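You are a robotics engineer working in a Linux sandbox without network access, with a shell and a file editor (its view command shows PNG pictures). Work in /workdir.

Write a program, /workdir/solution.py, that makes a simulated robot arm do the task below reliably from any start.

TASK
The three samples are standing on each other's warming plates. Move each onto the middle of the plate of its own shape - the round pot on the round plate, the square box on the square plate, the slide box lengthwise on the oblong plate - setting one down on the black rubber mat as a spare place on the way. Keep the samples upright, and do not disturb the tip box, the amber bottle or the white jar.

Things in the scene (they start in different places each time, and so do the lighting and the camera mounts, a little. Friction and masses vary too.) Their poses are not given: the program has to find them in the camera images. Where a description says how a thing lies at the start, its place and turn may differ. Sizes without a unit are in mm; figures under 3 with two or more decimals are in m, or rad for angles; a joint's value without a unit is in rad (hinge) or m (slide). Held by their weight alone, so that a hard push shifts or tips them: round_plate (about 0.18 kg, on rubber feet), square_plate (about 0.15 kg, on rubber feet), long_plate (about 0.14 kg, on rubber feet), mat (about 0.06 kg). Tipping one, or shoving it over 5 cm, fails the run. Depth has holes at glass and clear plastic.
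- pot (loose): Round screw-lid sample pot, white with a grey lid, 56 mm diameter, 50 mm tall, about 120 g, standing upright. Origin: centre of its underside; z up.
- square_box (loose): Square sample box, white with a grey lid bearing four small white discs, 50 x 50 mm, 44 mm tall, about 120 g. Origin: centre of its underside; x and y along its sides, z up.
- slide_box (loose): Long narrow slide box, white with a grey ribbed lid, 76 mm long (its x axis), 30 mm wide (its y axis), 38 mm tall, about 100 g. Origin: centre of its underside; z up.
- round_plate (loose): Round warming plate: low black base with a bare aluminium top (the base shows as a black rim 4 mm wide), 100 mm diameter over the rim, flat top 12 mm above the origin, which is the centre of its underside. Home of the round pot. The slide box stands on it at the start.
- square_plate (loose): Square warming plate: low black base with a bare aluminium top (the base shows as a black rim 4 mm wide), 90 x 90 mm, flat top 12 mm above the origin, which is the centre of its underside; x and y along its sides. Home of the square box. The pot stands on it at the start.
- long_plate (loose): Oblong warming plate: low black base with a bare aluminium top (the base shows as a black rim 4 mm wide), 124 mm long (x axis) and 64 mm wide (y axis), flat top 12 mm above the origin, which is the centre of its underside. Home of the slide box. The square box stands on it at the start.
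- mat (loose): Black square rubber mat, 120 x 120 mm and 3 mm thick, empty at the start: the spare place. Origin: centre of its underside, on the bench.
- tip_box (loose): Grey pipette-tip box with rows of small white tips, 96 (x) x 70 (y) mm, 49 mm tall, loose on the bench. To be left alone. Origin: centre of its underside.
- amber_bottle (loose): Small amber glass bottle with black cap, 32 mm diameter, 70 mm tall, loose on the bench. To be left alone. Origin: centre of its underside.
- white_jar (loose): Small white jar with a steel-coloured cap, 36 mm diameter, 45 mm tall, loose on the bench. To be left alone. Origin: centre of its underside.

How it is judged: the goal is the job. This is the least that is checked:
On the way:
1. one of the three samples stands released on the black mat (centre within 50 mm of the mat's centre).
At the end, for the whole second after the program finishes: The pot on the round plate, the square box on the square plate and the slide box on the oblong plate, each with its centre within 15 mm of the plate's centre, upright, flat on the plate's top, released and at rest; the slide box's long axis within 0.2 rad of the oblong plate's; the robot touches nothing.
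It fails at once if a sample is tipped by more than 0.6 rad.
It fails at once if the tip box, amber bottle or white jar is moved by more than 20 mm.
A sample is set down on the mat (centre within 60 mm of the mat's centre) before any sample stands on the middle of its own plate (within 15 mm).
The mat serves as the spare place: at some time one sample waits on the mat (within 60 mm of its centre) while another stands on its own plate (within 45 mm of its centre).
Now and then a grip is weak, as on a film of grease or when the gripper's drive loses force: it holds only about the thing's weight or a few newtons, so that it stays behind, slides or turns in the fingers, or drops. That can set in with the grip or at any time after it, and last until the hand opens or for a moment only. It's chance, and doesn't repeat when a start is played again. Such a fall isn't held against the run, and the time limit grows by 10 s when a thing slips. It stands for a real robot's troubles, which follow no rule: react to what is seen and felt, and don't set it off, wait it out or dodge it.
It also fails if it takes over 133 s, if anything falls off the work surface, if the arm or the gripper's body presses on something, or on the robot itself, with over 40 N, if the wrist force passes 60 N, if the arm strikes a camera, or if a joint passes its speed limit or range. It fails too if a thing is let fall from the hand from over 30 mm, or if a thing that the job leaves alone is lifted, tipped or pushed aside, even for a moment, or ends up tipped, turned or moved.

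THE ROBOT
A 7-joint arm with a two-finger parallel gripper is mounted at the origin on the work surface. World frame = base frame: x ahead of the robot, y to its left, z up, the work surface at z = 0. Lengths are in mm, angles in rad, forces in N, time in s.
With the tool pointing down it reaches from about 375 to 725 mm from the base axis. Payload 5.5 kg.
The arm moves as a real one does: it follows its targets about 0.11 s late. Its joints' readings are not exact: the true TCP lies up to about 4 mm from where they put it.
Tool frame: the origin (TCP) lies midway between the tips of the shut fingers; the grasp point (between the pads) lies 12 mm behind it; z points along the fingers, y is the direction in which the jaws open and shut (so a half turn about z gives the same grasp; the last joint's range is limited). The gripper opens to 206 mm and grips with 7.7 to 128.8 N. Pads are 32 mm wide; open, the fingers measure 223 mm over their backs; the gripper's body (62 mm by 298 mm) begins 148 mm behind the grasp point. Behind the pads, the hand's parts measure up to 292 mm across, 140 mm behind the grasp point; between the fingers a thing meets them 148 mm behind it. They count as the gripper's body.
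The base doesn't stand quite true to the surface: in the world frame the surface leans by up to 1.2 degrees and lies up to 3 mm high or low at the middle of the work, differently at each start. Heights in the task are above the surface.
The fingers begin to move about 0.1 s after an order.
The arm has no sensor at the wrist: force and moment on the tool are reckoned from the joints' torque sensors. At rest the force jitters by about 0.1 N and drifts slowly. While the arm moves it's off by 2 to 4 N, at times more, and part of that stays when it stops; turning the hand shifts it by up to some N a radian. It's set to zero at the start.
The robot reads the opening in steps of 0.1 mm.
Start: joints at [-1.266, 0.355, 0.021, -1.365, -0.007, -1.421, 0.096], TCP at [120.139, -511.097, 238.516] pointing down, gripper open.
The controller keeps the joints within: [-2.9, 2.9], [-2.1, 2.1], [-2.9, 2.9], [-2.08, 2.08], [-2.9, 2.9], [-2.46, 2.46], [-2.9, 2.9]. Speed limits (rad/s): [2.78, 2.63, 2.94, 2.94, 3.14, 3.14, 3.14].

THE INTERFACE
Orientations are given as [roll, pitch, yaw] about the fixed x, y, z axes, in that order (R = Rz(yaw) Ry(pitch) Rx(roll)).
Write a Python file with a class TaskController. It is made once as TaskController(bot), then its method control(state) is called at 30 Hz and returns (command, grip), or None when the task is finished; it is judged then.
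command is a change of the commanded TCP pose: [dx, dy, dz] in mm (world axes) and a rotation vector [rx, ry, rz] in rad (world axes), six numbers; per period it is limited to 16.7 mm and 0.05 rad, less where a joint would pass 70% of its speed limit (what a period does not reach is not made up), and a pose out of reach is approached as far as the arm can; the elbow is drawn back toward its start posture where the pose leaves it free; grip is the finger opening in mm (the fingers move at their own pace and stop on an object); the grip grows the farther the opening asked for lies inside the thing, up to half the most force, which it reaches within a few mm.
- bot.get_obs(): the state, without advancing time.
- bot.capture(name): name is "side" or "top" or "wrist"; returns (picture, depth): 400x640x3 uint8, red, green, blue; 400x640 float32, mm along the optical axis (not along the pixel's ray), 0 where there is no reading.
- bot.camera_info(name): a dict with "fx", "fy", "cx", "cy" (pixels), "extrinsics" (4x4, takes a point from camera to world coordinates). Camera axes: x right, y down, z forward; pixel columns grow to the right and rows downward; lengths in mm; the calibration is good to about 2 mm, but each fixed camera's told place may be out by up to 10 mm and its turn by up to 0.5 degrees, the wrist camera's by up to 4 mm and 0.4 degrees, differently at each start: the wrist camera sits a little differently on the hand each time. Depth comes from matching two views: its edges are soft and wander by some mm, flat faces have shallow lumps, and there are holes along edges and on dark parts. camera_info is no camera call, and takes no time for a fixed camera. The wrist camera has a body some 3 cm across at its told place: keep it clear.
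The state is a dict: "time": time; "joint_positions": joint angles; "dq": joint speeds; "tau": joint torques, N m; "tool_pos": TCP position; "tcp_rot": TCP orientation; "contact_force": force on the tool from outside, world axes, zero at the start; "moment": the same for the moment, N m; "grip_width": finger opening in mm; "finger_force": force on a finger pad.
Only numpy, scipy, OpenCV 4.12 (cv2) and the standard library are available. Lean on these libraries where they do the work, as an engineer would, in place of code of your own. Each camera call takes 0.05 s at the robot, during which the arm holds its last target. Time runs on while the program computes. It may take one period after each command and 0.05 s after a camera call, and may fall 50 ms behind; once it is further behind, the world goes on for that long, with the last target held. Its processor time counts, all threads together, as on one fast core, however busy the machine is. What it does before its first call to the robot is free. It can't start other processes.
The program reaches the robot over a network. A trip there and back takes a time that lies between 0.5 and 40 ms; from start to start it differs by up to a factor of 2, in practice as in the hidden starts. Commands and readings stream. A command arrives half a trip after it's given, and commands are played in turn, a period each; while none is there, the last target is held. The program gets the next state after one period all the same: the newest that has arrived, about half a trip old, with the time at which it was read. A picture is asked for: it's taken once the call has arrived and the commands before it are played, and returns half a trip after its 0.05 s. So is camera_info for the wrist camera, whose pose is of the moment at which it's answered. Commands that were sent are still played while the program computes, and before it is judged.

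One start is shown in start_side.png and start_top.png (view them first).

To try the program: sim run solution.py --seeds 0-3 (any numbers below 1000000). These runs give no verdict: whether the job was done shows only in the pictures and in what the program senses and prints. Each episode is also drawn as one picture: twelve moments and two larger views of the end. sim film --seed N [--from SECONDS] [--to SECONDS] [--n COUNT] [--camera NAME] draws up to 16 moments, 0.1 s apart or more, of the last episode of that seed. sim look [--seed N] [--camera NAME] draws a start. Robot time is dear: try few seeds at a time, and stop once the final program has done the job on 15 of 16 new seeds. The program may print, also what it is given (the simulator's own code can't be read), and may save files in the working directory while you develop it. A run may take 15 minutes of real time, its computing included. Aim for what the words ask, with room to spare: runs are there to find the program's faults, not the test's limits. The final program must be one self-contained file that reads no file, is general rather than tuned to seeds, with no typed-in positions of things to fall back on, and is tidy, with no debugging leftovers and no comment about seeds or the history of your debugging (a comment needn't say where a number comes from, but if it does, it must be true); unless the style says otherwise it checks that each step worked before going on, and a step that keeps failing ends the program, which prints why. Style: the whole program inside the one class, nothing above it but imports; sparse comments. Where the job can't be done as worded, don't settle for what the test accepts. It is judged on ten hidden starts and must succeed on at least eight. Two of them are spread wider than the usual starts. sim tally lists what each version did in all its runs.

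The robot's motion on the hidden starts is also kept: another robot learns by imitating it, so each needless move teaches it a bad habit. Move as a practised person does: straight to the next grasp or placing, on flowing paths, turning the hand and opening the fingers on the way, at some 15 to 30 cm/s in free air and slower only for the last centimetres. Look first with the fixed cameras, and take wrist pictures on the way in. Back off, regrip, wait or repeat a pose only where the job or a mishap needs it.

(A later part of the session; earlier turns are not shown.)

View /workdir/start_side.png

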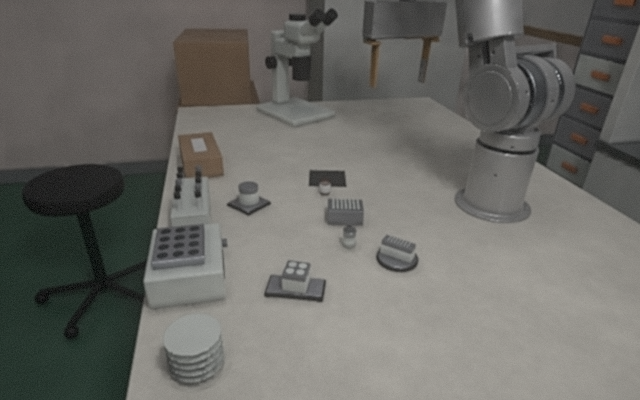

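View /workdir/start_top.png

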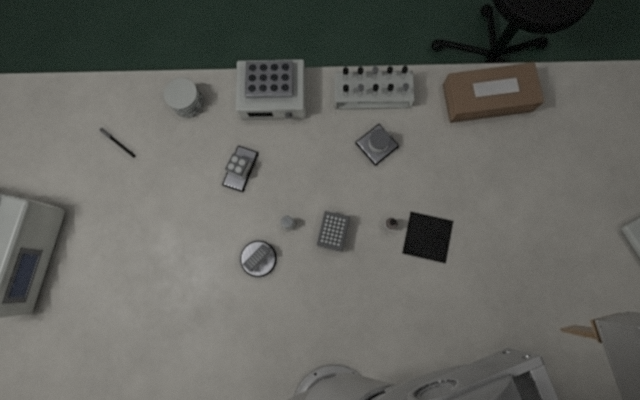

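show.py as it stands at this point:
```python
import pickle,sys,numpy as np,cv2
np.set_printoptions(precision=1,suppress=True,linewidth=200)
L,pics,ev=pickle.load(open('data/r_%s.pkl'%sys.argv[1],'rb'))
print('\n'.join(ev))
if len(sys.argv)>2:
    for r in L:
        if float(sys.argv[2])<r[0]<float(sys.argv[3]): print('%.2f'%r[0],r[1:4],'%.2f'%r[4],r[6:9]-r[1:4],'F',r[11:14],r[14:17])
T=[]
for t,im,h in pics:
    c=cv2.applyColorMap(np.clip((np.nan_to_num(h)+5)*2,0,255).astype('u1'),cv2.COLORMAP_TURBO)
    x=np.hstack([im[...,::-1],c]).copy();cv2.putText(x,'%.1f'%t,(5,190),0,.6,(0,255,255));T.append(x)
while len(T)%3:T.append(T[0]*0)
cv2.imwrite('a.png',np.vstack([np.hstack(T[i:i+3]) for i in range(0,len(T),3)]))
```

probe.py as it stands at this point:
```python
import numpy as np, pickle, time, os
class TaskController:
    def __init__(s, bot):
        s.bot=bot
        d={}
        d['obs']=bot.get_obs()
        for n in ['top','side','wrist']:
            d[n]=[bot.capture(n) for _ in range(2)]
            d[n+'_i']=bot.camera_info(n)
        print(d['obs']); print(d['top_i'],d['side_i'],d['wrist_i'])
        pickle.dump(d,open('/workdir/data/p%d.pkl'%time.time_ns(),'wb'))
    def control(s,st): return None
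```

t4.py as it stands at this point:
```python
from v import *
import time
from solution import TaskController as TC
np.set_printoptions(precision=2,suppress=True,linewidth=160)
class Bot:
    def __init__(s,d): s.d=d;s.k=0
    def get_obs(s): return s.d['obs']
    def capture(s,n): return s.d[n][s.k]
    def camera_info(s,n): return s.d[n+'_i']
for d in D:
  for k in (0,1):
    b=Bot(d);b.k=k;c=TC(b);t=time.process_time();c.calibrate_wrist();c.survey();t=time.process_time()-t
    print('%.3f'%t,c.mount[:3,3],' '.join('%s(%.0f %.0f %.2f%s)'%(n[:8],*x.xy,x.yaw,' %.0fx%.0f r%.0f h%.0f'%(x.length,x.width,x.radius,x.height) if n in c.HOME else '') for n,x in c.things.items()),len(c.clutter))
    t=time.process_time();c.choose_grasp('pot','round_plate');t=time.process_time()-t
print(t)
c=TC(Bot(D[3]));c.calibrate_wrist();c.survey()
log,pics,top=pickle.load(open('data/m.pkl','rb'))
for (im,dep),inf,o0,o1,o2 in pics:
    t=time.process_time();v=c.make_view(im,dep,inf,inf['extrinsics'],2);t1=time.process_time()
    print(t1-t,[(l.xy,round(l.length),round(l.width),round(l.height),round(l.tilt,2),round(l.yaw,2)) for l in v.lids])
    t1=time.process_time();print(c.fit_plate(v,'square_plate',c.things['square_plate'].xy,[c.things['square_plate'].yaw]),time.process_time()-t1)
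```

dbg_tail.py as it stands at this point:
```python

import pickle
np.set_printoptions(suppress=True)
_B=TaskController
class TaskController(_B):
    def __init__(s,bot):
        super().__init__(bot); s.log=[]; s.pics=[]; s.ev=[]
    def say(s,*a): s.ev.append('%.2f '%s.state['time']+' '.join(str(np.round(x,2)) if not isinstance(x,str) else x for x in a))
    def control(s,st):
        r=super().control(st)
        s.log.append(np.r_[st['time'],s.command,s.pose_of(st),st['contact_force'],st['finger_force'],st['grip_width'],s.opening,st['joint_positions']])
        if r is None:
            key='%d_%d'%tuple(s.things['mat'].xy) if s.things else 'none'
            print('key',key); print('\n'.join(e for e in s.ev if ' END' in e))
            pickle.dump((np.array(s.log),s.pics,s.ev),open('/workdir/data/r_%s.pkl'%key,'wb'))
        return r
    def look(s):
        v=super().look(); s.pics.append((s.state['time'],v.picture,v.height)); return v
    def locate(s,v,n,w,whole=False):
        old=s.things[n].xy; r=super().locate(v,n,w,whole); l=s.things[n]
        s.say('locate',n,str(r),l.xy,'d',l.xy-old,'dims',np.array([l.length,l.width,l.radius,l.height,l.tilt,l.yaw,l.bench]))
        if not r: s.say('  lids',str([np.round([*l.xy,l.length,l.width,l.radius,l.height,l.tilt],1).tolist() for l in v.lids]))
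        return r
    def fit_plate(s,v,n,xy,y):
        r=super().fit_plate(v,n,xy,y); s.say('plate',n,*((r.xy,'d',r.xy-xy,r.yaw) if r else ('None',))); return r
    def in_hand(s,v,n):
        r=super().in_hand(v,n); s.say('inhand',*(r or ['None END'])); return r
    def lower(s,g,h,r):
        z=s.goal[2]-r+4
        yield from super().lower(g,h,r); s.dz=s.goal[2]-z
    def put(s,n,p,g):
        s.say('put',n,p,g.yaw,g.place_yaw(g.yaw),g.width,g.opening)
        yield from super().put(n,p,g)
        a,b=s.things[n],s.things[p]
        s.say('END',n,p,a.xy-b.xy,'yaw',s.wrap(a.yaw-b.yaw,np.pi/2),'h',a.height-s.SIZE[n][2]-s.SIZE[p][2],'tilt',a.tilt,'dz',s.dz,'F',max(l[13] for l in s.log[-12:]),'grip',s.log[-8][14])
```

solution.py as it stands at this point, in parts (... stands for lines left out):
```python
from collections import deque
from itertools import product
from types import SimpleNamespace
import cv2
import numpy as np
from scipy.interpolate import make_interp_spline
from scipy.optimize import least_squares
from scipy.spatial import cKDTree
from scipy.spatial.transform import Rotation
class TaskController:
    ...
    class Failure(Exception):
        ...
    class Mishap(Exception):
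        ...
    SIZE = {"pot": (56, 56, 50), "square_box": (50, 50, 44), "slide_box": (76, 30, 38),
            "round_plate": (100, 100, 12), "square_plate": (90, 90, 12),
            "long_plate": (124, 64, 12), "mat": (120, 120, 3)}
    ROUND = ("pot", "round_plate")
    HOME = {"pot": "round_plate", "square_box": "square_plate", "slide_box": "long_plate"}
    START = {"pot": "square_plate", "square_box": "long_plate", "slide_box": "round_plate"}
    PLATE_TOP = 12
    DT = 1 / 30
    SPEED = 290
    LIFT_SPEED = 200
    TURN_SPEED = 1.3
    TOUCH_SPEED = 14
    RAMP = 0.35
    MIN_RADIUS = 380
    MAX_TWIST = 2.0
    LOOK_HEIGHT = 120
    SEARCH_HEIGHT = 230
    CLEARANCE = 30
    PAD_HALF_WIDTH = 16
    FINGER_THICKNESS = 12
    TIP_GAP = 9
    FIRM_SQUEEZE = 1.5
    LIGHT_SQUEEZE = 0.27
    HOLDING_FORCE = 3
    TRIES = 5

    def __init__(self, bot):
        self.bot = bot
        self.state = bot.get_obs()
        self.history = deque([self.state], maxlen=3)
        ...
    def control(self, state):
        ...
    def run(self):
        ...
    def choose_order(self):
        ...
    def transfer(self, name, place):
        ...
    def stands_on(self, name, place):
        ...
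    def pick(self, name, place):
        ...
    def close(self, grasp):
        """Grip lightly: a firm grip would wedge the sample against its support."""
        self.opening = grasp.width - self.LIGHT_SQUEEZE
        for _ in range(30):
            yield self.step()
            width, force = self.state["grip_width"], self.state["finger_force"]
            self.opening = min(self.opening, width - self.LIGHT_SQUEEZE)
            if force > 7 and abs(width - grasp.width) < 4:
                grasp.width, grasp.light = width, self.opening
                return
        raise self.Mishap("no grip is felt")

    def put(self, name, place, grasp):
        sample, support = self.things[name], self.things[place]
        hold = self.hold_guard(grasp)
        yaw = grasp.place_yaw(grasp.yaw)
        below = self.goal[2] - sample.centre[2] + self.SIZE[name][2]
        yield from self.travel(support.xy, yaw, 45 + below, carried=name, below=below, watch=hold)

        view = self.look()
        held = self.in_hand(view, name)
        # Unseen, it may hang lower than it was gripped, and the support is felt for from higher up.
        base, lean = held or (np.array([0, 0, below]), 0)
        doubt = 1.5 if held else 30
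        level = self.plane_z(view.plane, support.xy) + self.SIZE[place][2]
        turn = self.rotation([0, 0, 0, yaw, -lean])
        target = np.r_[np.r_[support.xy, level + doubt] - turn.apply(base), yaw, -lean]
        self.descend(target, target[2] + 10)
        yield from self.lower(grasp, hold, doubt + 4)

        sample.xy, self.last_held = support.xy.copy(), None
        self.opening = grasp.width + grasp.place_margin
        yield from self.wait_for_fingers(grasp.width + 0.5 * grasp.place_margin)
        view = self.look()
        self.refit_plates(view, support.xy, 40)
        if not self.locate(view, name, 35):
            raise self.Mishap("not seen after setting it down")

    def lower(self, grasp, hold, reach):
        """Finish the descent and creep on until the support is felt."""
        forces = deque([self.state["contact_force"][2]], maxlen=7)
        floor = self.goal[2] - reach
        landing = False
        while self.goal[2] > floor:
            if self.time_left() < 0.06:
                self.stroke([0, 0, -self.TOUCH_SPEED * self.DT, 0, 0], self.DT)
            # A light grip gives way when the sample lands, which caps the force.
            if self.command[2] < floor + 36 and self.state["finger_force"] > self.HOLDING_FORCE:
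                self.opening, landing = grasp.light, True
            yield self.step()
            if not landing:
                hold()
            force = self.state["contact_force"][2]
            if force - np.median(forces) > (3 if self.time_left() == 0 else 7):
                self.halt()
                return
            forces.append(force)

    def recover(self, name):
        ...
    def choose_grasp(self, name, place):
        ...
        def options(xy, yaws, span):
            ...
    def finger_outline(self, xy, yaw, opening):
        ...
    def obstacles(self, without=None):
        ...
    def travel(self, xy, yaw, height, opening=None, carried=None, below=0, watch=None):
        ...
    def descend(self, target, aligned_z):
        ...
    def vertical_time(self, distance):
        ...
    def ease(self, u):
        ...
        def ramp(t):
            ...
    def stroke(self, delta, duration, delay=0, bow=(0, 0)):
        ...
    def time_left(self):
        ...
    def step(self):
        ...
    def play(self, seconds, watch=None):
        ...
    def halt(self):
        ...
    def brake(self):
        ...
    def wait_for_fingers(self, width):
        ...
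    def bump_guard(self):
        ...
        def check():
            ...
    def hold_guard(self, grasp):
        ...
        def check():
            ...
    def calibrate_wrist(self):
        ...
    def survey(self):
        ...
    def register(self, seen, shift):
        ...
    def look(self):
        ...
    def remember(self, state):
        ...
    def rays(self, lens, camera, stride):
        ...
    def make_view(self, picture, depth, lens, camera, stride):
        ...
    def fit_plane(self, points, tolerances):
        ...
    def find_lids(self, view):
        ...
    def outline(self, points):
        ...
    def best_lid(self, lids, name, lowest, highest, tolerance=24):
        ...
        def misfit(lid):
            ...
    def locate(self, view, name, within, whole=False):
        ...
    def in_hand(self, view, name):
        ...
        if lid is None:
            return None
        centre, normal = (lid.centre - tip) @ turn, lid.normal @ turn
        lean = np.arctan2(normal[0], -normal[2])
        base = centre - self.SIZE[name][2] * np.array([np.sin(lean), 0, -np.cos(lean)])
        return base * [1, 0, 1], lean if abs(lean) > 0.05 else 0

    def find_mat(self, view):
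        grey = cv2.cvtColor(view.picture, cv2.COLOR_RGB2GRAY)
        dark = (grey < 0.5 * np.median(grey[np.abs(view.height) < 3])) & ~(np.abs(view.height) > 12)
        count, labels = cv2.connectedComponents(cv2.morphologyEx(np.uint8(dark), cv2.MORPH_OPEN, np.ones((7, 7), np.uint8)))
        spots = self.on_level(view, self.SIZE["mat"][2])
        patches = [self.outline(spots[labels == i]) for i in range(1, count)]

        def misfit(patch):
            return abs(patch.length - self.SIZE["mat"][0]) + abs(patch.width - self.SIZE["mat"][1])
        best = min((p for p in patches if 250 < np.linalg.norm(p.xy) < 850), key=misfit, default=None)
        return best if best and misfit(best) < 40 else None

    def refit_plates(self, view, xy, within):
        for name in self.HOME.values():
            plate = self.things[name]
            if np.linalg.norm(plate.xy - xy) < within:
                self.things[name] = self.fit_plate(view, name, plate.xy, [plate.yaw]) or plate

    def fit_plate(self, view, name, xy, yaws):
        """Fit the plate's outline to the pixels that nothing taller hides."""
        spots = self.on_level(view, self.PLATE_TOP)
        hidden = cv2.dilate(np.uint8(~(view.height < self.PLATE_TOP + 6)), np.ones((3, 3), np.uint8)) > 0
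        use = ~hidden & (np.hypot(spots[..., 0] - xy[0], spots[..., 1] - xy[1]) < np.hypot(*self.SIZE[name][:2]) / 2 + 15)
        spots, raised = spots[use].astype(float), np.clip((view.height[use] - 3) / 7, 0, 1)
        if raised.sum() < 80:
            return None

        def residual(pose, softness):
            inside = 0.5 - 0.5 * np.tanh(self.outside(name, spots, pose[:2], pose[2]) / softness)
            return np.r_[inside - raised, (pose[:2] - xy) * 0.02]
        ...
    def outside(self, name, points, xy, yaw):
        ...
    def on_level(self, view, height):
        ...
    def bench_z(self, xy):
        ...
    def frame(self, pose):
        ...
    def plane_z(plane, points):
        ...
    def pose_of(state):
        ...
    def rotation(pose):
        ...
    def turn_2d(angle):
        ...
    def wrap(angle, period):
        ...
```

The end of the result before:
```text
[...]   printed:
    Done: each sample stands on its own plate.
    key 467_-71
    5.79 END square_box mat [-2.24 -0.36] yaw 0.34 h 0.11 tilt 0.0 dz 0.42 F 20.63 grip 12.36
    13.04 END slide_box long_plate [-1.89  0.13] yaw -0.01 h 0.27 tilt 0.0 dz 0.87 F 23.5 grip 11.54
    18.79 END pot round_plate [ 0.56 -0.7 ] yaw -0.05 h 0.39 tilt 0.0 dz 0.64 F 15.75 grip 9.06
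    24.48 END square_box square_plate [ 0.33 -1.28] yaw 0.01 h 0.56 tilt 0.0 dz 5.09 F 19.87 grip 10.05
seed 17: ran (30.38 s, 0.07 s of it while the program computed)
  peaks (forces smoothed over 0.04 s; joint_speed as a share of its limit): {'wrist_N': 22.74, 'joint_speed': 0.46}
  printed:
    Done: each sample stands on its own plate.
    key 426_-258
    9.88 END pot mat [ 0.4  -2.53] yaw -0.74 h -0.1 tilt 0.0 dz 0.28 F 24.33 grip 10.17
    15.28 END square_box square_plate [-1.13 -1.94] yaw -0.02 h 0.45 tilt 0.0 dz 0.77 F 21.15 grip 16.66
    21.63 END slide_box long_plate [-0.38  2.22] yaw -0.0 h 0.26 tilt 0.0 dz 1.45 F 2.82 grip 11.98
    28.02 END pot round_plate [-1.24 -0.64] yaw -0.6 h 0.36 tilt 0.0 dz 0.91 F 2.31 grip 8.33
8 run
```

```bash
cd /workdir; python3 show.py 467_-71 21.3 24.5 | tail -100 | cut -c1-150; sim tally
```

```text
20.66 locate square_box True [466.12 -69.79] d [0.41 2.06] dims [52.22 52.12 34.58 47.09  0.01  0.29  4.66]
21.92 put square_box square_plate 0.29 0.68 50.29 78
23.55 inhand [ 1.2  -0.   14.67] 0
24.48 plate square_plate [630.93 195.6 ] d [0.01 0.3 ] 0.69
24.48 locate square_box True [631.26 194.32] d [ 0.34 -0.98] dims [50.7  50.57 34.55 56.56  0.   -0.88  1.81]
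24.48 END square_box square_plate [ 0.33 -1.28] yaw 0.01 h 0.56 tilt 0.0 dz 5.09 F 19.87 grip 10.05
21.32 [466.1 -69.8  44.6] 0.29 [ 0.4  0.3 25.1] F [1.7 2.1 1.3] [ 0. 78. 78.]
21.35 [466.1 -69.8  39.3] 0.29 [ 0.4  0.1 24.8] F [1.9 2.2 2. ] [ 0. 78. 78.]
21.38 [466.1 -69.8  34.6] 0.29 [ 0.4 -0.1 24.1] F [1.5 1.2 0.8] [ 0. 78. 78.]
21.42 [466.1 -69.8  30.6] 0.29 [ 0.5 -0.4 22.6] F [1.4 1.7 0.6] [ 0. 78. 78.]
21.45 [466.1 -69.8  27.4] 0.29 [ 0.4 -0.7 20.4] F [2.  2.2 0.3] [ 0. 78. 78.]
21.48 [466.1 -69.8  25.1] 0.29 [ 0.3 -1.  17.5] F [2.1 2.  0.2] [ 0. 78. 78.]
21.52 [466.1 -69.8  23.7] 0.29 [-0.2 -1.3 14. ] F [2.4 1.4 0.3] [ 0. 78. 78.]
21.55 [466.1 -69.8  22.9] 0.29 [-0.7 -1.6 10.3] F [2.2 1.5 0.4] [ 0.  78.  49.7]
21.58 [466.1 -69.8  22.7] 0.29 [-1.4 -1.7  6.8] F [ 1.6  2.3 -0.6] [ 0.  78.  49.7]
21.62 [466.1 -69.8  22.7] 0.29 [-1.9 -1.7  3.9] F [ 1.6  2.4 -0.6] [ 0.  78.  49.7]
21.65 [466.1 -69.8  22.7] 0.29 [-2.2 -1.5  1.9] F [ 1.6  2.  -0.1] [ 0.  78.  49.7]
21.68 [466.1 -69.8  22.7] 0.29 [-2.2 -1.2  0.7] F [ 1.6  2.  -0.4] [ 0.  76.2 49.7]
21.72 [466.1 -69.8  22.7] 0.29 [-1.8 -0.9  0.2] F [2.2 2.3 0.2] [ 0.  70.9 49.7]
21.75 [466.1 -69.8  22.7] 0.29 [-1.3 -0.8  0.1] F [2.3 2.2 0.9] [ 0.  64.1 49.7]
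21.78 [466.1 -69.8  22.7] 0.29 [-1.1 -0.6  0.1] F [1.9 2.3 0.7] [ 0.  57.1 49.7]
21.82 [466.1 -69.8  22.7] 0.29 [-1.  -0.6  0.1] F [1.6 2.3 0.7] [ 0.  53.4 49.7]
21.85 [466.1 -69.8  22.7] 0.29 [-0.9 -0.6  0. ] F [1.5 1.8 1.1] [ 0.3 51.6 49.7]
21.88 [466.1 -69.8  22.7] 0.29 [-0.9 -0.6  0. ] F [1.4 1.6 1.4] [ 0.4 50.6 49.7]
21.92 [466.1 -69.8  22.8] 0.29 [-0.9 -0.6 -0.1] F [1.2 3.3 3.7] [15.2 50.3 49.7]
21.95 [466.1 -69.8  23.5] 0.29 [-0.9 -0.7 -0.8] F [0.8 3.7 5.5] [20.7 50.3 49.7]
21.98 [466.1 -69.8  25.4] 0.29 [-0.9 -0.6 -2.7] F [-0.   3.1  7.2] [21.7 50.3 49.7]
22.02 [466.1 -69.8  28.5] 0.29 [-0.9 -0.6 -5.8] F [-0.4  2.9  8.5] [21.8 50.3 49.7]
22.05 [466.1 -69.8  32.8] 0.29 [ -0.9  -0.6 -10.1] F [-0.5  3.5  8.8] [21.8 50.3 49.7]
22.08 [466.2 -69.7  37.7] 0.29 [ -0.9  -0.7 -14.9] F [ 0.5  2.3 -1.3] [21.7 50.2 49.7]
22.12 [466.3 -69.4  42.8] 0.29 [ -1.1  -0.9 -19.4] F [ 2.9  2.4 -2.4] [21.7 50.2 49.7]
22.15 [466.7 -68.9  48. ] 0.29 [ -2.5  -1.2 -22.8] F [ 2.8  2.3 -3.7] [21.7 50.2 49.7]
22.18 [467.3 -67.8  53.1] 0.29 [ -4.5  -1.8 -24.9] F [ 0.6  2.7 -4.1] [21.7 50.2 48.8]
22.22 [468.3 -66.3  58.2] 0.29 [ -6.2  -2.8 -25.8] F [ 0.4  2.9 -3.1] [21.7 50.2 48.8]
22.25 [469.7 -64.1  63.4] 0.30 [ -7.2  -4.5 -25.8] F [-0.2  2.3 -2.6] [21.7 50.2 48.8]
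22.28 [471.5 -61.2  68.5] 0.30 [ -7.9  -7.  -25.3] F [ 1.1  2.4 -3.1] [21.7 50.2 48.8]
22.32 [473.7 -57.6  73.1] 0.31 [ -8.6 -10.3 -24.1] F [ 1.9  1.9 -2.8] [45.1 50.1 48.8]
22.35 [476.4 -53.3  76.9] 0.31 [ -9.7 -14.3 -22. ] F [ 1.   0.4 -2.4] [50.9 50.  48.8]
22.38 [479.5 -48.2  79.3] 0.32 [-11.1 -18.4 -18.7] F [ 0.2 -1.2 -2.7] [51.6 50.  48.8]
22.42 [483.1 -42.4  80.6] 0.33 [-12.8 -22.2 -14.5] F [ 0.3 -1.1 -2.1] [51.6 50.  48.8]
22.45 [487.1 -36.   80.9] 0.34 [-14.3 -25.8  -9.9] F [-1.3 -2.  -1.8] [51.6 50.  48.8]
22.48 [491.4 -29.1  81. ] 0.35 [-15.5 -28.9  -5.6] F [-0.8 -1.  -0.8] [51.6 50.  48.8]
22.52 [496.1 -21.6  81. ] 0.36 [-16.4 -31.7  -2.3] F [ 0.1 -0.6 -0.1] [51.6 50.  48.8]
22.55 [500.9 -13.8  81. ] 0.37 [-17.  -33.9   0.2] F [-0.1 -1.3 -0.8] [51.7 50.  48.8]
22.58 [506.   -5.7  81. ] 0.39 [-17.5 -35.5   2.2] F [ 0.4 -0.8  0. ] [51.7 50.  48.8]
22.62 [511.1   2.5  81. ] 0.40 [-17.9 -36.3   3.3] F [ 0.5  0.2 -0.2] [51.6 50.  48.8]
22.65 [516.2  10.7  81. ] 0.41 [-18.4 -36.4   3.7] F [ 0.8  0.4 -0.3] [51.6 50.  48.8]
22.68 [521.3  18.9  81. ] 0.42 [-19.  -36.1   3.6] F [ 1.2  1.4 -0.7] [51.6 50.  48.8]
22.72 [526.4  27.1  81. ] 0.43 [-19.5 -35.5   3.2] F [ 0.8  2.2 -0.5] [51.6 50.  48.8]
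22.75 [531.5  35.3  81. ] 0.45 [-19.9 -35.    2.8] F [ 1.5  2.2 -0.8] [51.6 50.  48.8]
22.78 [536.6  43.6  81. ] 0.46 [-20.2 -34.5   2.4] F [ 1.2  2.4 -1.8] [51.6 50.  48.8]
22.82 [541.7  51.8  81. ] 0.47 [-20.4 -34.2   2.1] F [ 0.7  2.2 -1.3] [51.6 50.  48.8]
22.85 [546.8  60.   81. ] 0.48 [-20.5 -33.9   1.9] F [ 1.1  2.3 -1.7] [51.6 50.  48.8]
22.88 [551.9  68.2  81. ] 0.50 [-20.5 -33.8   1.8] F [ 1.2  1.6 -1.2] [51.6 50.  48.8]
22.92 [557.   76.4  81. ] 0.51 [-20.4 -33.7   1.8] F [ 0.8  1.7 -1.1] [51.6 50.  48.8]
22.95 [562.1  84.6  81. ] 0.52 [-20.4 -33.7   1.9] F [ 0.6  1.8 -0.4] [51.6 50.  48.8]
22.98 [567.2  92.8  81. ] 0.53 [-20.4 -33.7   1.9] F [ 0.4  1.9 -0.2] [51.6 50.  48.8]
23.02 [572.3 101.   81. ] 0.54 [-20.4 -33.7   2. ] F [ 0.8  1.7 -0.2] [51.6 50.  48.8]
23.05 [577.4 109.2  81. ] 0.56 [-20.4 -33.7   2. ] F [0.9 1.4 0.3] [51.6 50.  48.8]
23.08 [582.5 117.4  81. ] 0.57 [-20.4 -33.7   2.1] F [ 1.6  1.8 -0.5] [51.6 50.  48.8]
23.12 [587.6 125.7  81. ] 0.58 [-20.5 -33.7   2.1] F [ 1.2  1.8 -0.6] [51.6 50.  48.8]
23.15 [592.7 133.8  81. ] 0.59 [-20.5 -33.7   2.1] F [ 1.   3.  -0.3] [51.6 50.  48.8]
23.18 [597.7 141.8  81. ] 0.61 [-20.4 -33.5   2.2] F [ 1.4  1.9 -1.2] [51.6 50.  48.8]
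23.22 [602.5 149.6  81. ] 0.62 [-20.1 -33.    2.2] F [1.4 1.7 0.4] [51.6 50.  48.8]
23.25 [607.  156.9  81. ] 0.63 [-19.6 -32.1   2.2] F [ 2.1  2.  -0.6] [51.6 50.  48.8]
23.28 [611.3 163.7  81. ] 0.64 [-18.7 -30.8   2.2] F [ 2.3  1.4 -0.2] [51.6 50.  48.8]
23.32 [615.1 169.9  81. ] 0.65 [-17.5 -28.9   2.3] F [ 2.4  1.9 -1.1] [51.6 50.  48.8]
23.35 [618.6 175.4  81. ] 0.66 [-16.  -26.5   2.3] F [ 1.8  2.6 -2.1] [51.6 50.  48.8]
23.38 [621.6 180.3  81. ] 0.66 [-14.3 -23.6   2.3] F [ 3.7  2.3 -0.8] [51.6 50.  48.8]
23.42 [624.1 184.4  81. ] 0.67 [-12.3 -20.4   2.3] F [3.5 2.  0.2] [51.6 50.  48.8]
23.45 [626.2 187.7  81. ] 0.67 [-10.2 -17.    2.2] F [3.  2.8 0.4] [51.6 50.  48.8]
23.48 [627.8 190.4  81. ] 0.68 [ -8.  -13.5   2.2] F [ 2.5  3.4 -0.1] [51.6 50.  48.8]
23.52 [629.1 192.3  81. ] 0.68 [ -5.9 -10.1   2.1] F [ 2.3  2.7 -0.6] [51.6 50.  48.8]
23.55 [629.9 193.7  80.9] 0.68 [-4.  -6.8  2.1] F [ 2.1  3.1 -0.8] [51.6 50.  48.8]
23.64 [630.4 194.5  80.5] 0.68 [0.6 0.6 2.1] F [ 3.6  4.  -0.8] [ 9.1 50.  48.8]
23.68 [630.5 194.9  79.6] 0.68 [1.1 1.1 2.9] F [ 3.5  3.9 -0.1] [ 6.  50.  48.8]
23.71 [630.5 194.9  77.9] 0.68 [1.1 1.  4.4] F [ 3.   2.7 -0.5] [25.  49.9 48.8]
23.74 [630.4 194.9  75.4] 0.68 [0.7 0.6 6.5] F [2.4 2.4 0.8] [44.4 49.9 48.8]
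23.77 [630.2 194.7  72.2] 0.68 [0.5 0.5 9.2] F [1.8 2.  0.4] [45.  49.9 48.8]
23.81 [630.1 194.6  68.7] 0.68 [ 0.4  0.7 12.3] F [2.7 2.5 0.7] [45.  49.9 48.8]
23.84 [630.  194.5  65. ] 0.68 [ 0.1  0.9 15.2] F [2.5 2.3 2. ] [45.  49.9 48.8]
23.88 [630.  194.5  61.2] 0.68 [ 0.1  1.4 17.5] F [1.9 3.1 2.6] [45.  49.9 48.8]
23.91 [630.  194.5  57.5] 0.68 [ 0.7  2.1 18.9] F [2.9 3.9 2.2] [45.  49.9 48.8]
23.94 [630.  194.5  53.8] 0.68 [ 1.4  2.4 19.5] F [2.4 4.5 1.6] [45.  49.9 49.7]
23.98 [630.  194.5  50.1] 0.68 [ 1.6  2.2 19.3] F [2.9 3.5 0.8] [45.  49.9 49.7]
24.01 [630.  194.5  46.4] 0.68 [ 1.2  1.5 18.6] F [2.5 3.6 0.5] [45.  49.9 49.7]
24.04 [630.  194.5  42.6] 0.68 [ 0.4  0.5 17.7] F [1.7 2.5 0.3] [45.  49.9 49.7]
24.07 [630.  194.5  39. ] 0.68 [-0.4 -0.4 16.6] F [1.4 2.5 0.7] [13.2 50.  49.7]
24.11 [630.  194.5  35.8] 0.68 [-1.  -1.2 15.3] F [1.1 2.2 0.3] [10.1 50.  49.7]
24.14 [630.  194.5  33.3] 0.68 [-1.3 -1.8 13.6] F [1.1 1.9 1.4] [10.1 50.  49.7]
24.18 [630.  194.5  31.4] 0.68 [-1.4 -2.1 11.4] F [1.2 1.9 1.2] [10.  50.  49.7]
24.21 [630.  194.5  30.4] 0.68 [-1.3 -2.2  8.7] F [1.4 2.3 0.3] [10.  50.  49.7]
24.24 [630.  194.5  30. ] 0.68 [-1.1 -2.2  5.9] F [1.6 3.1 0.2] [10.  50.  49.7]
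24.27 [630.  194.5  33.5] 0.68 [-1.  -2.2 -0.3] F [-0.5  2.8 19.9] [10.1 50.  72.3]
24.31 [630.  194.5  33.5] 0.68 [-0.9 -2.1 -2.1] F [-0.3  2.6 19.2] [10.  50.  72.3]
24.34 [630.  194.5  33.5] 0.68 [-0.8 -2.  -3. ] F [ 1.1  2.7 19.5] [10.2 50.  72.3]
24.38 [630.  194.5  33.5] 0.68 [-0.8 -2.1 -3.1] F [ 3.8  3.1 15.1] [10.3 50.  72.3]
24.41 [630.  194.5  33.5] 0.68 [-1.1 -2.1 -3.2] F [-0.2  1.8 -0.7] [ 0.  51.8 72.3]
24.44 [630.  194.5  33.5] 0.68 [-1.1 -1.8 -3.2] F [2.2 3.  2.5] [ 0.  57.  72.3]
24.48 [630.  194.5  33.5] 0.68 [-1.3 -1.6 -3.3] F [2.  2.9 2. ] [ 0.  63.8 72.3]
version 1, probe.py: 8 runs, on seeds 0-7; peak wrist force 0 N, highest fall 0 mm, largest shift of a thing to be left alone 0 mm
version 2, probe2.py: 1 runs, on seeds 0; peak wrist force 3 N, highest fall 0 mm, largest shift of a thing to be left alone 0 mm
version 3, dbg.py: 1 runs, on seeds 0; peak wrist force 43 N, highest fall 0 mm, largest shift of a thing to be left alone 0 mm
version 4, dbg.py: 4 runs, on seeds 1-4; peak wrist force 46 N, highest fall 0 mm, largest shift of a thing to be left alone 0 mm
version 5, dbg.py: 8 runs, on seeds 5-12; peak wrist force 59 N, highest fall 0 mm, largest shift of a thing to be left alone 0 mm
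version 6, dbg.py: 8 runs, on seeds 7,9,11,13-17; peak wrist force 31 N, highest fall 0 mm, largest shift of a thing to be left alone 0 mm
The program as it stands hasn't run.
```

```bash
cd /workdir; cat > inj_tail.py <<'E'

_C=TaskController
class TaskController(_C):
    n=0; t0=None
    def put(s,n,p,g):
        s.n+=1
        if s.n in PLAN: s.t0=s.state['time']+PLAN[s.n][0]; s.t1=s.t0+PLAN[s.n][1]; s.w=g.width+0.9; s.say('END inject',n,s.t0)
        yield from super().put(n,p,g)
    def control(s,st):
        r=super().control(st)
        if r and s.t0 and s.t0<=st['time']<s.t1: r=(r[0],max(r[1],s.w))
        return r
E
inj(){ (cat solution.py dbg_tail.py inj_tail.py; echo "PLAN=$1") > inj.py; sim run inj.py --seeds $2 | grep -v drawn; }
inj "{1:(0,.6),3:(0.2,.4),5:(0.8,.06)}" 18-19;  inj "{2:(0.85,.3)}" 20-23
```

```text
seed 18: ran (37.17 s)
  peaks (forces smoothed over 0.04 s; joint_speed as a share of its limit): {'wrist_N': 16.05, 'joint_speed': 0.32}
  printed:
    5.8 s, slide_box: slipped out of the fingers
    16.9 s, pot: slipped out of the fingers
    Done: each sample stands on its own plate.
    key 452_356
    5.04 END inject slide_box 5.04
    13.03 END slide_box mat [-0.55 -1.  ] yaw 0.16 h 0.02 tilt 0.01 dz 0.71 F 21.23 grip 12.4
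    16.12 END inject pot 16.32
    22.79 END pot round_plate [-0.57 -0.23] yaw 0.35 h 0.49 tilt 0.0 dz 0.75 F 17.02 grip 9.02
    25.28 END inject square_box 26.08
    27.88 END square_box square_plate [-1.89  2.07] yaw 0.03 h 0.64 tilt 0.0 dz 1.1 F 10.91 grip 5.53
    34.80 END slide_box long_plate [-2.23 -0.53] yaw -0.0 h 0.48 tilt 0.0 dz 1.27 F 22.34 grip 11.78
seed 19: ran (33.87 s)
  peaks (forces smoothed over 0.04 s; joint_speed as a share of its limit): {'wrist_N': 35.53, 'joint_speed': 0.3}
  printed:
    4.7 s, square_box: slipped out of the fingers
    13.9 s, slide_box: slipped out of the fingers
    Done: each sample stands on its own plate.
    key 475_56
    3.93 END inject square_box 3.93
    10.69 END square_box mat [-0.49 -0.95] yaw -0.59 h 0.1 tilt 0.0 dz 0.68 F 21.51 grip 15.16
    13.13 END inject slide_box 13.33
    20.46 END slide_box long_plate [-0.69  2.28] yaw -0.02 h 0.58 tilt 0.0 dz 0.66 F 23.94 grip 14.11
    24.43 END inject pot 25.23
    26.58 END pot round_plate [-0.59 -2.54] yaw -0.37 h 0.43 tilt 0.01 dz 0.88 F 16.08 grip 8.85
    31.52 END square_box square_plate [0.96 0.58] yaw 0.02 h 0.56 tilt 0.0 dz 0.95 F 39.43 grip 31.2
2 run
seed 20: ran (1.64 s, 0.12 s of it while the program computed)
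  peaks (forces smoothed over 0.04 s; joint_speed as a share of its limit): {'wrist_N': 0.06, 'joint_speed': 0.0}
  printed:
    Stopped: the top camera does not show: mat
    key none
seed 21: ran (36.22 s, 0.05 s of it while the program computed)
  peaks (forces smoothed over 0.04 s; joint_speed as a share of its limit): {'wrist_N': 26.01, 'joint_speed': 0.27}
  printed:
    12.8 s, pot: slipped out of the fingers
    Done: each sample stands on its own plate.
    key 503_-375
    8.73 END slide_box mat [-1.43  0.9 ] yaw 0.06 h 0.09 tilt 0.0 dz 0.99 F 24.56 grip 11.77
    11.51 END inject pot 12.36
    19.54 END pot round_plate [ 0.92 -1.57] yaw -0.15 h 0.58 tilt 0.0 dz 1.36 F 5.17 grip 9.18
    26.27 END square_box square_plate [0.42 2.2 ] yaw 0.01 h 0.68 tilt 0.0 dz 1.28 F 16.8 grip 18.14
    33.87 END slide_box long_plate [-1.99 -2.94] yaw -0.02 h 0.6 tilt 0.0 dz 1.04 F 23.0 grip 12.85
seed 22: ran (32.5 s, 0.09 s of it while the program computed)
  peaks (forces smoothed over 0.04 s; joint_speed as a share of its limit): {'wrist_N': 24.65, 'joint_speed': 0.5}
  printed:
    11.9 s, square_box: slipped out of the fingers
    Done: each sample stands on its own plate.
    key 452_26
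    8.13 END pot mat [1.44 0.02] yaw -0.32 h -0.1 tilt 0.0 dz 0.31 F 20.4 grip 9.02
    10.56 END inject square_box 11.41
    11.86 inhand None END
    18.10 END square_box square_plate [-1.72 -0.79] yaw -0.01 h 0.5 tilt 0.0 dz 0.74 F 22.6 grip 11.2
    24.92 END slide_box long_plate [-0.17 -0.1 ] yaw -0.02 h 0.14 tilt 0.0 dz 0.87 F 30.78 grip 11.55
    30.13 END pot round_plate [-1.19 -0.57] yaw 0.13 h 0.3 tilt 0.0 dz 0.8 F 17.7 grip 8.85
seed 23: ran (29.72 s, 0.09 s of it while the program computed)
  peaks (forces smoothed over 0.04 s; joint_speed as a share of its limit): {'wrist_N': 25.35, 'joint_speed': 0.38}
  printed:
    10.2 s, square_box: slipped out of the fingers
    Done: each sample stands on its own plate.
    key 551_-85
    6.14 END pot mat [-0.15 -0.89] yaw -0.01 h -0.05 tilt 0.0 dz 0.51 F 18.56 grip 8.97
    8.92 END inject square_box 9.77
    16.72 END square_box square_plate [-0.87  0.99] yaw -0.01 h 0.54 tilt 0.0 dz 1.06 F 21.21 grip 16.15
    22.34 END slide_box long_plate [-2.88 -2.04] yaw -0.01 h 0.26 tilt 0.01 dz 0.68 F 27.97 grip 12.27
    27.38 END pot round_plate [-1.37 -0.89] yaw -0.27 h 0.43 tilt 0.0 dz 0.6 F 19.76 grip 9.05
4 run
```

```bash
cd /workdir; sed -i 's/print(d\[.obs.\]).*/pass/' probe.py; sim run probe.py --seeds 20 >/dev/null; cat > t6.py <<'E'
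exec(open('t4.py').read().split('for d in D')[0])
d=D[-1];im=d['top'][0][0];g=cv2.cvtColor(im,cv2.COLOR_RGB2GRAY)
c=TC(Bot(d));v=c.make_view(*d['top'][0],d['top_i'],d['top_i']['extrinsics'],1)
m=np.median(g[abs(v.height)<3]);print(m)
cv2.imwrite('a.png',np.hstack([im[...,::-1],cv2.applyColorMap(np.clip(g/m*200,0,255).astype('u1'),cv2.COLORMAP_TURBO)]))
E
python3 t6.py; python3 show.py 475_56 28 31.6 | awk '$0~/F/ && ($(NF-2)!~/^\[?0\.$/)' | cut -c1-120 | sed -n '1,200p' | awk 'NR%2' | tail -50; python3 t6.py
```

View /workdir/a.png

```text
121.0
6.17 locate pot False [370.79 256.86] d [0. 0.] dims [54.75 51.66 30.73 62.39  0.05  0.17 -2.13]
10.69 END square_box mat [-0.49 -0.95] yaw -0.59 h 0.1 tilt 0.0 dz 0.68 F 21.51 grip 15.16
20.46 END slide_box long_plate [-0.69  2.28] yaw -0.02 h 0.58 tilt 0.0 dz 0.66 F 23.94 grip 14.11
31.52 END square_box square_plate [0.96 0.58] yaw 0.02 h 0.56 tilt 0.0 dz 0.95 F 39.43 grip 31.2
28.93 [474.1  56.4  16.7] 1.44 [-0.2 -0.8  0.5] F [-0.7 -1.4 -1.1] [ 0.1 51.3 49.7]
28.99 [474.1  56.4  17.4] 1.44 [-0.3 -0.7 -0.1] F [-0.7 -1.6 -2. ] [28.6 50.5 49.7]
29.06 [474.1  56.4  21.5] 1.44 [-0.5 -0.5 -4.2] F [-0.6 -1.7 -2.1] [31.1 50.5 49.7]
29.12 [474.1  56.4  30.5] 1.44 [ -0.5  -0.6 -13.1] F [-0.9 -1.7 -2.9] [31.2 50.5 49.7]
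29.19 [473.6  57.4  43.1] 1.44 [ -1.3  -1.8 -23.7] F [ 0.7 -1.5 -5.8] [31.2 50.5 49.7]
29.26 [471.8  61.   56.5] 1.44 [ -1.9  -5.8 -29.7] F [-0.5 -0.4 -6.1] [31.2 50.5 49.1]
29.32 [468.   68.7  69.8] 1.44 [  1.9 -12.1 -31. ] F [ 0.7 -1.5 -4.2] [31.2 50.5 49.1]
29.39 [462.   80.6  83.1] 1.44 [  8.3 -20.  -29.9] F [ 1.4 -2.8 -3.8] [49.4 50.3 49.1]
29.46 [454.4  95.9  96.4] 1.45 [ 14.  -27.6 -28.6] F [ 2.2 -2.7 -2.2] [49.9 50.3 49.1]
29.52 [445.9 112.9 107.7] 1.45 [ 17.2 -32.8 -26.1] F [ 1.4 -1.7 -2.3] [49.9 50.3 49.1]
29.59 [437.2 130.2 114.5] 1.45 [ 18.1 -36.1 -19.7] F [ 0.5 -1.8 -1.4] [49.9 50.3 49.1]
29.66 [428.6 147.5 116.7] 1.45 [ 18.7 -37.5 -10.4] F [ 0.3 -2.  -1.3] [49.9 50.3 49.1]
29.73 [419.9 164.8 116.8] 1.45 [ 20.5 -36.3  -2.1] F [-1.6 -2.7  1.7] [49.9 50.3 49.1]
29.79 [411.3 182.1 116.8] 1.45 [ 23.  -34.    2.3] F [ 1.4 -1.1  0.7] [49.9 50.3 49.1]
29.86 [402.7 199.4 116.8] 1.46 [ 23.1 -33.    2.9] F [ 1.1 -0.9 -1.8] [49.9 50.3 49.1]
29.93 [394.1 216.5 116.8] 1.46 [ 21.1 -33.2   1.8] F [ 0.7 -1.4 -2.3] [49.9 50.3 49.1]
29.99 [386.4 232.  116.8] 1.46 [ 18.7 -32.1   0.8] F [-0.  -2.6 -2.3] [49.9 50.3 49.1]
30.06 [380.3 244.1 116.8] 1.46 [ 15.7 -27.5   0.3] F [-0.8 -1.1 -2.1] [49.9 50.3 49.1]
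30.12 [376.4 252.  116.8] 1.46 [ 11.6 -19.7   0.2] F [ 0.4 -0.3 -2. ] [49.9 50.3 49.1]
30.25 [374.4 255.8 116.3] 1.46 [ 2.3 -4.   0.4] F [-1.   2.5 -1.4] [49.9 50.3 49.1]
30.32 [373.9 256.6 113.6] 1.46 [ 0.8 -2.3  3.2] F [ 0.2 -0.1 -2.7] [49.9 50.3 49.1]
30.38 [373.8 256.4 107.4] 1.46 [ 0.5 -1.3  9.6] F [ 0.6 -1.2 -2.2] [49.9 50.3 49.1]
30.45 [373.8 256.2  98. ] 1.46 [ 0.6 -0.1 18. ] F [-1.1 -2.5  0. ] [49.9 50.3 49.1]
30.52 [373.8 256.2  87.4] 1.46 [ 3.2  3.  24.2] F [0.5 0.  1. ] [49.9 50.3 49.1]
30.58 [373.8 256.2  76.8] 1.46 [ 4.4  4.  25.8] F [-0.   0.7  0.2] [49.9 50.3 49.1]
30.65 [373.8 256.2  66.2] 1.46 [ 3.4  2.2 25. ] F [-0.3 -0.3 -1. ] [49.9 50.3 49.1]
30.72 [373.8 256.2  55.6] 1.46 [ 2.4  0.3 23.8] F [-0.1 -0.9 -1.3] [49.9 50.3 49.1]
30.78 [373.8 256.2  45.1] 1.46 [ 2.2 -0.8 23.1] F [-1.1 -1.8 -0.6] [49.9 50.3 49.7]
30.85 [373.8 256.2  36.2] 1.46 [ 2.4 -1.  21.3] F [ 0.4 -1.8 -0.7] [49.9 50.3 49.7]
30.92 [373.8 256.2  30.6] 1.46 [ 2.4 -0.7 16.5] F [-0.1 -1.  -1.4] [31.7 50.4 49.7]
30.98 [373.8 256.2  28.5] 1.46 [ 1.8 -1.1  9.7] F [-0.6 -1.4 -2.5] [31.2 50.5 49.7]
31.05 [373.8 256.2  27.3] 1.46 [ 0.7 -1.6  4.4] F [-0.4 -0.4 -3.3] [31.2 50.5 49.7]
31.12 [373.8 256.2  26.4] 1.46 [ 0.1 -1.7  2.2] F [-0.8 -0.4 -3. ] [31.2 50.5 49.7]
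31.18 [373.8 256.2  25.4] 1.46 [ 0.6 -1.1  2.4] F [-0.3 -0.1 -1.7] [31.2 50.5 49.7]
31.25 [373.8 256.2  24.5] 1.46 [ 1.2 -0.3  3.2] F [-0.3 -0.6 -1.5] [31.2 50.5 49.7]
31.32 [373.8 256.2  27.7] 1.46 [ 1.6  0.2 -0.3] F [-3.2 -3.  21.6] [30.9 50.5 72.6]
31.38 [373.8 256.2  27.7] 1.46 [ 1.6  0.1 -0.5] F [-1.6  3.2 37.3] [29.7 50.4 72.6]
121.0
```

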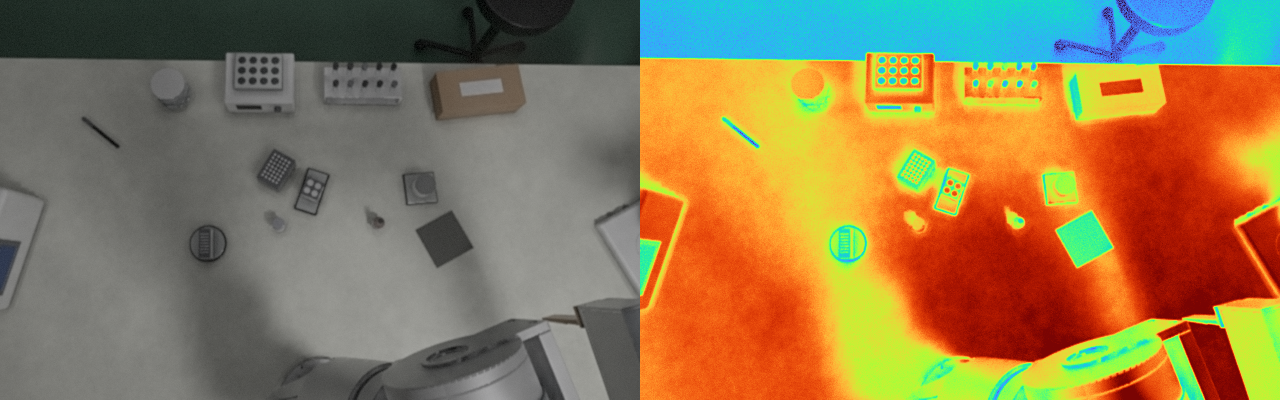

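```bash
cd /workdir; python3 - <<'E'
exec(open('ed.py').read())
block("    def find_mat(","    def refit_plates(",'''    def find_mat(self, view):
        """The flat square that is darker than its surroundings or, under glare, just higher."""
        grey = cv2.medianBlur(cv2.cvtColor(view.picture, cv2.COLOR_RGB2GRAY), 3)
        shade = grey / (cv2.morphologyEx(grey, cv2.MORPH_CLOSE, np.ones((71, 71), np.uint8)) + 1.0)
        relief = cv2.blur(np.nan_to_num(view.height, nan=3).clip(-3, 6), (7, 7))
        spots = self.on_level(view, self.SIZE["mat"][2])
        flat = ~(np.abs(view.height) > 9) & (np.abs(np.linalg.norm(spots, axis=2) - 550) < 300)
        side = self.SIZE["mat"][0]

        def misfit(patch):
            return abs(patch.length - side) + abs(patch.width - side) + abs(patch.radius * np.sqrt(2) - side)
        for masks in ([shade < k for k in (0.4, 0.5, 0.6, 0.7, 0.8)], [relief > k for k in (1.2, 1.6, 2, 2.4)]):
            patches = []
            for mask in masks:
                solid = cv2.morphologyEx(np.uint8(mask & flat), cv2.MORPH_OPEN, np.ones((7, 7), np.uint8))
                for contour in cv2.findContours(solid, cv2.RETR_EXTERNAL, cv2.CHAIN_APPROX_SIMPLE)[0]:
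                    edge = spots[contour[:, 0, 1], contour[:, 0, 0]].astype(np.float32)
                    if cv2.contourArea(edge) > 0.75 * side ** 2:
                        patches.append(self.outline(edge))
            best = min(patches, key=misfit, default=None)
            if best and misfit(best) < 30:
                return best
        return None

''')
rep("grasp.width, grasp.light = width, self.opening","grasp.width = width")
rep("self.lower(grasp, hold,","self.lower(hold,")
rep("def lower(self, grasp, hold, reach)","def lower(self, hold, reach)")
rep('''            if self.command[2] < floor + 36 and self.state["finger_force"] > self.HOLDING_FORCE:
                self.opening, landing = grasp.light, True
''','''            grip = self.state["finger_force"]
            if not landing and self.command[2] < floor + 36 and grip > self.HOLDING_FORCE:
                self.opening = self.state["grip_width"] + grip * self.PAD_GIVE - self.LIGHT_SQUEEZE
                landing = True
''')
rep("    HOLDING_FORCE","    PAD_GIVE = 0.0035\n    HOLDING_FORCE")
save()
E
sed -i 's/lower(s,g,h,r)/lower(s,h,r)/; s/lower(g,h,r)/lower(h,r)/' dbg_tail.py
sim run probe.py --seeds 100-129 >/dev/null
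cat > t7.py <<'E'
exec(open('t4.py').read().split('for d in D')[0])
for d in D:
  o=[]
  for k in (0,1):
    b=Bot(d);b.k=k;c=TC(b);c.calibrate_wrist()
    b.n=0;cap=b.capture
    def cc(n): b.n+=1; return cap(n)
    b.capture=cc
    t=time.process_time()
    try: c.survey()
    except Exception as e: print('FAIL',e); continue
    t=time.process_time()-t
    o.append(c.things)
  v=c.make_view(*d['top'][0],d['top_i'],d['top_i']['extrinsics'],1)
  mis=[]
  for n in c.HOME:
      tol=[T for T in range(2,40,2) if c.best_lid(v.lids,n,12,12,T)][0]
      l=c.best_lid(v.lids,n,12,12); rest=[x for x in v.lids if x is not l]
      mis.append((tol,([T for T in range(2,40,2) if c.best_lid(rest,n,12,12,T)]+[99])[0]))
  v.picture=v.picture*0+100; m=c.find_mat(v)
  T=o[0]
  print('%.2f'%t,'rep %.1f'%max(np.linalg.norm(o[0][n].xy-o[-1][n].xy) for n in T),mis,'mat %.0f %.0f'%(T['mat'].length,T['mat'].width),'relief',m and m.xy-T['mat'].xy,'r',[int(np.linalg.norm(T[n].xy)) for n in list(T)[:4]],'off %.1f'%max(np.linalg.norm(T[n].xy-T[p].xy) for n,p in c.START.items()),'maxh',c.clutter[np.hypot(*c.clutter[:,:2].T)<760][:,2].max().round())
E
OMP_NUM_THREADS=1 python3 t7.py
```

```text
0.08 rep 2.0 [(16, 36), (12, 24), (12, 99)] mat 120 120 relief [0.79 4.05] r [468, 634, 519, 542] off 3.5 maxh 76.0
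0.09 rep 2.0 [(14, 32), (14, 38), (8, 99)] mat 120 120 relief [-3.15  2.28] r [614, 472, 469, 573] off 3.9 maxh 73.0
0.08 rep 4.5 [(18, 99), (12, 28), (10, 99)] mat 121 120 relief [ 3.6  -4.21] r [490, 658, 672, 624] off 5.0 maxh 77.0
0.08 rep 1.9 [(12, 36), (12, 36), (12, 99)] mat 121 120 relief [2.97 1.68] r [554, 535, 640, 547] off 5.5 maxh 73.0
0.08 rep 2.1 [(14, 38), (10, 36), (12, 99)] mat 120 120 relief [ 5.12 -1.2 ] r [499, 481, 460, 605] off 6.1 maxh 75.0
0.07 rep 2.4 [(16, 36), (16, 18), (12, 99)] mat 122 121 relief [-2.06  2.57] r [567, 625, 538, 436] off 3.7 maxh 73.0
0.08 rep 2.0 [(12, 32), (16, 36), (10, 99)] mat 121 121 relief [-3.    3.03] r [632, 530, 681, 656] off 3.5 maxh 75.0
0.08 rep 2.6 [(14, 99), (14, 36), (22, 22)] mat 121 120 relief [ 2.35 -2.02] r [431, 611, 551, 692] off 3.3 maxh 73.0
0.08 rep 2.9 [(22, 30), (18, 99), (8, 99)] mat 122 122 relief None r [628, 549, 500, 548] off 2.4 maxh 74.0
0.07 rep 3.6 [(20, 36), (12, 24), (6, 99)] mat 120 120 relief [-3.78  3.73] r [670, 474, 457, 634] off 5.4 maxh 72.0
0.08 rep 2.1 [(16, 30), (20, 32), (8, 99)] mat 122 122 relief None r [683, 484, 622, 623] off 4.2 maxh 73.0
0.07 rep 3.1 [(14, 38), (10, 99), (6, 36)] mat 120 120 relief [1.76 4.76] r [636, 600, 557, 642] off 4.4 maxh 78.0
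0.07 rep 1.9 [(16, 34), (14, 30), (6, 99)] mat 122 121 relief [-2.51  2.44] r [431, 602, 683, 554] off 4.7 maxh 75.0
0.08 rep 3.5 [(14, 36), (10, 38), (12, 99)] mat 120 120 relief [ 3.84 -1.19] r [521, 491, 669, 698] off 4.7 maxh 72.0
0.08 rep 2.2 [(18, 32), (14, 28), (16, 99)] mat 122 120 relief [0.05 0.32] r [718, 503, 618, 530] off 5.0 maxh 76.0
0.08 rep 3.0 [(12, 32), (14, 36), (12, 99)] mat 120 120 relief [ 0.5  -0.95] r [678, 661, 646, 529] off 3.2 maxh 74.0
0.08 rep 4.2 [(14, 34), (16, 30), (12, 99)] mat 120 120 relief None r [537, 683, 701, 515] off 3.6 maxh 73.0
0.08 rep 1.9 [(12, 36), (10, 38), (12, 99)] mat 120 120 relief [-4.31 -1.71] r [543, 637, 457, 697] off 4.8 maxh 71.0
0.08 rep 3.0 [(12, 99), (16, 99), (12, 99)] mat 121 120 relief [-3.25  0.71] r [649, 661, 611, 425] off 5.8 maxh 72.0
FAIL the top camera does not show: pot, square_plate
Traceback (most recent call last):
  File "/workdir/t7.py", line 22, in <module>
    print('%.2f'%t,'rep %.1f'%max(np.linalg.norm(o[0][n].xy-o[-1][n].xy) for n in T),mis,'mat %.0f %.0f'%(T['mat'].length,T['mat'].width),'relief',m and m.xy-T['mat'].xy,'r',[int(np.linalg.norm(T[n].xy)) for n in list(T)[:4]],'off %.1f'%max(np.linalg.norm(T[n].xy-T[p].xy) for n,p in c.START.items()),'maxh',c.clutter[np.hypot(*c.clutter[:,:2].T)<760][:,2].max().round())
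                                                                                                                                                                                                                                                                                                                    ^^^^^^^^^
AttributeError: 'TaskController' object has no attribute 'clutter'
```

```bash
cd /workdir; cat > t8.py <<'E'
exec(open('t4.py').read().split('for d in D')[0])
T=[]
for j,d in enumerate(D):
  for k in (0,1):
    c=TC(Bot(d));v=c.make_view(*d['top'][k],d['top_i'],d['top_i']['extrinsics'],1)
    for n in c.HOME:
      if not c.best_lid(v.lids,n,12,12,18):
        l=c.best_lid(v.lids,n,12,12,60);print(j,k,n,[(np.round([x.length,x.width,x.radius,x.height,x.tilt*100])).tolist() for x in v.lids if np.linalg.norm(x.xy-l.xy)<50])
        u=np.unravel_index(np.nanargmin(np.linalg.norm(v.points-l.centre,axis=2)),(400,640))
        h=v.height[u[0]-25:u[0]+25,u[1]-25:u[1]+25]
        x=cv2.applyColorMap(np.clip((np.nan_to_num(h,nan=-9)+5)*3.5,0,255).astype('u1'),cv2.COLORMAP_TURBO)
        T.append(cv2.resize(x,None,fx=5,fy=5,interpolation=0))
while len(T)%6:T.append(T[0]*0)
cv2.imwrite('a.png',np.vstack([np.hstack(T[i:i+6]) for i in range(0,len(T),6)]))
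E
python3 t8.py
```

View /workdir/a.png

```text
1 1 pot [[57.0, 46.0, 31.0, 64.0, 4.0]]
2 1 slide_box [[66.0, 31.0, 36.0, 51.0, 11.0]]
7 0 slide_box [[69.0, 34.0, 37.0, 51.0, 6.0]]
8 0 pot [[60.0, 49.0, 32.0, 63.0, 0.0]]
8 1 pot [[58.0, 50.0, 32.0, 63.0, 4.0]]
9 0 pot [[58.0, 47.0, 32.0, 62.0, 3.0]]
10 0 square_box [[56.0, 48.0, 31.0, 57.0, 5.0]]
13 1 pot [[61.0, 50.0, 32.0, 62.0, 1.0]]
19 1 pot [[62.0, 51.0, 33.0, 63.0, 1.0]]
20 0 pot [[52.0, 49.0, 31.0, 63.0, 8.0]]
20 0 slide_box [[82.0, 38.0, 43.0, 51.0, 3.0]]
23 1 slide_box [[71.0, 34.0, 37.0, 51.0, 6.0]]
27 0 pot [[60.0, 53.0, 33.0, 64.0, 1.0]]
28 0 slide_box [[83.0, 35.0, 44.0, 49.0, 6.0]]
31 1 slide_box [[70.0, 39.0, 37.0, 51.0, 5.0]]
32 1 slide_box [[73.0, 34.0, 38.0, 52.0, 0.0]]
35 0 slide_box [[83.0, 36.0, 43.0, 51.0, 6.0]]
```

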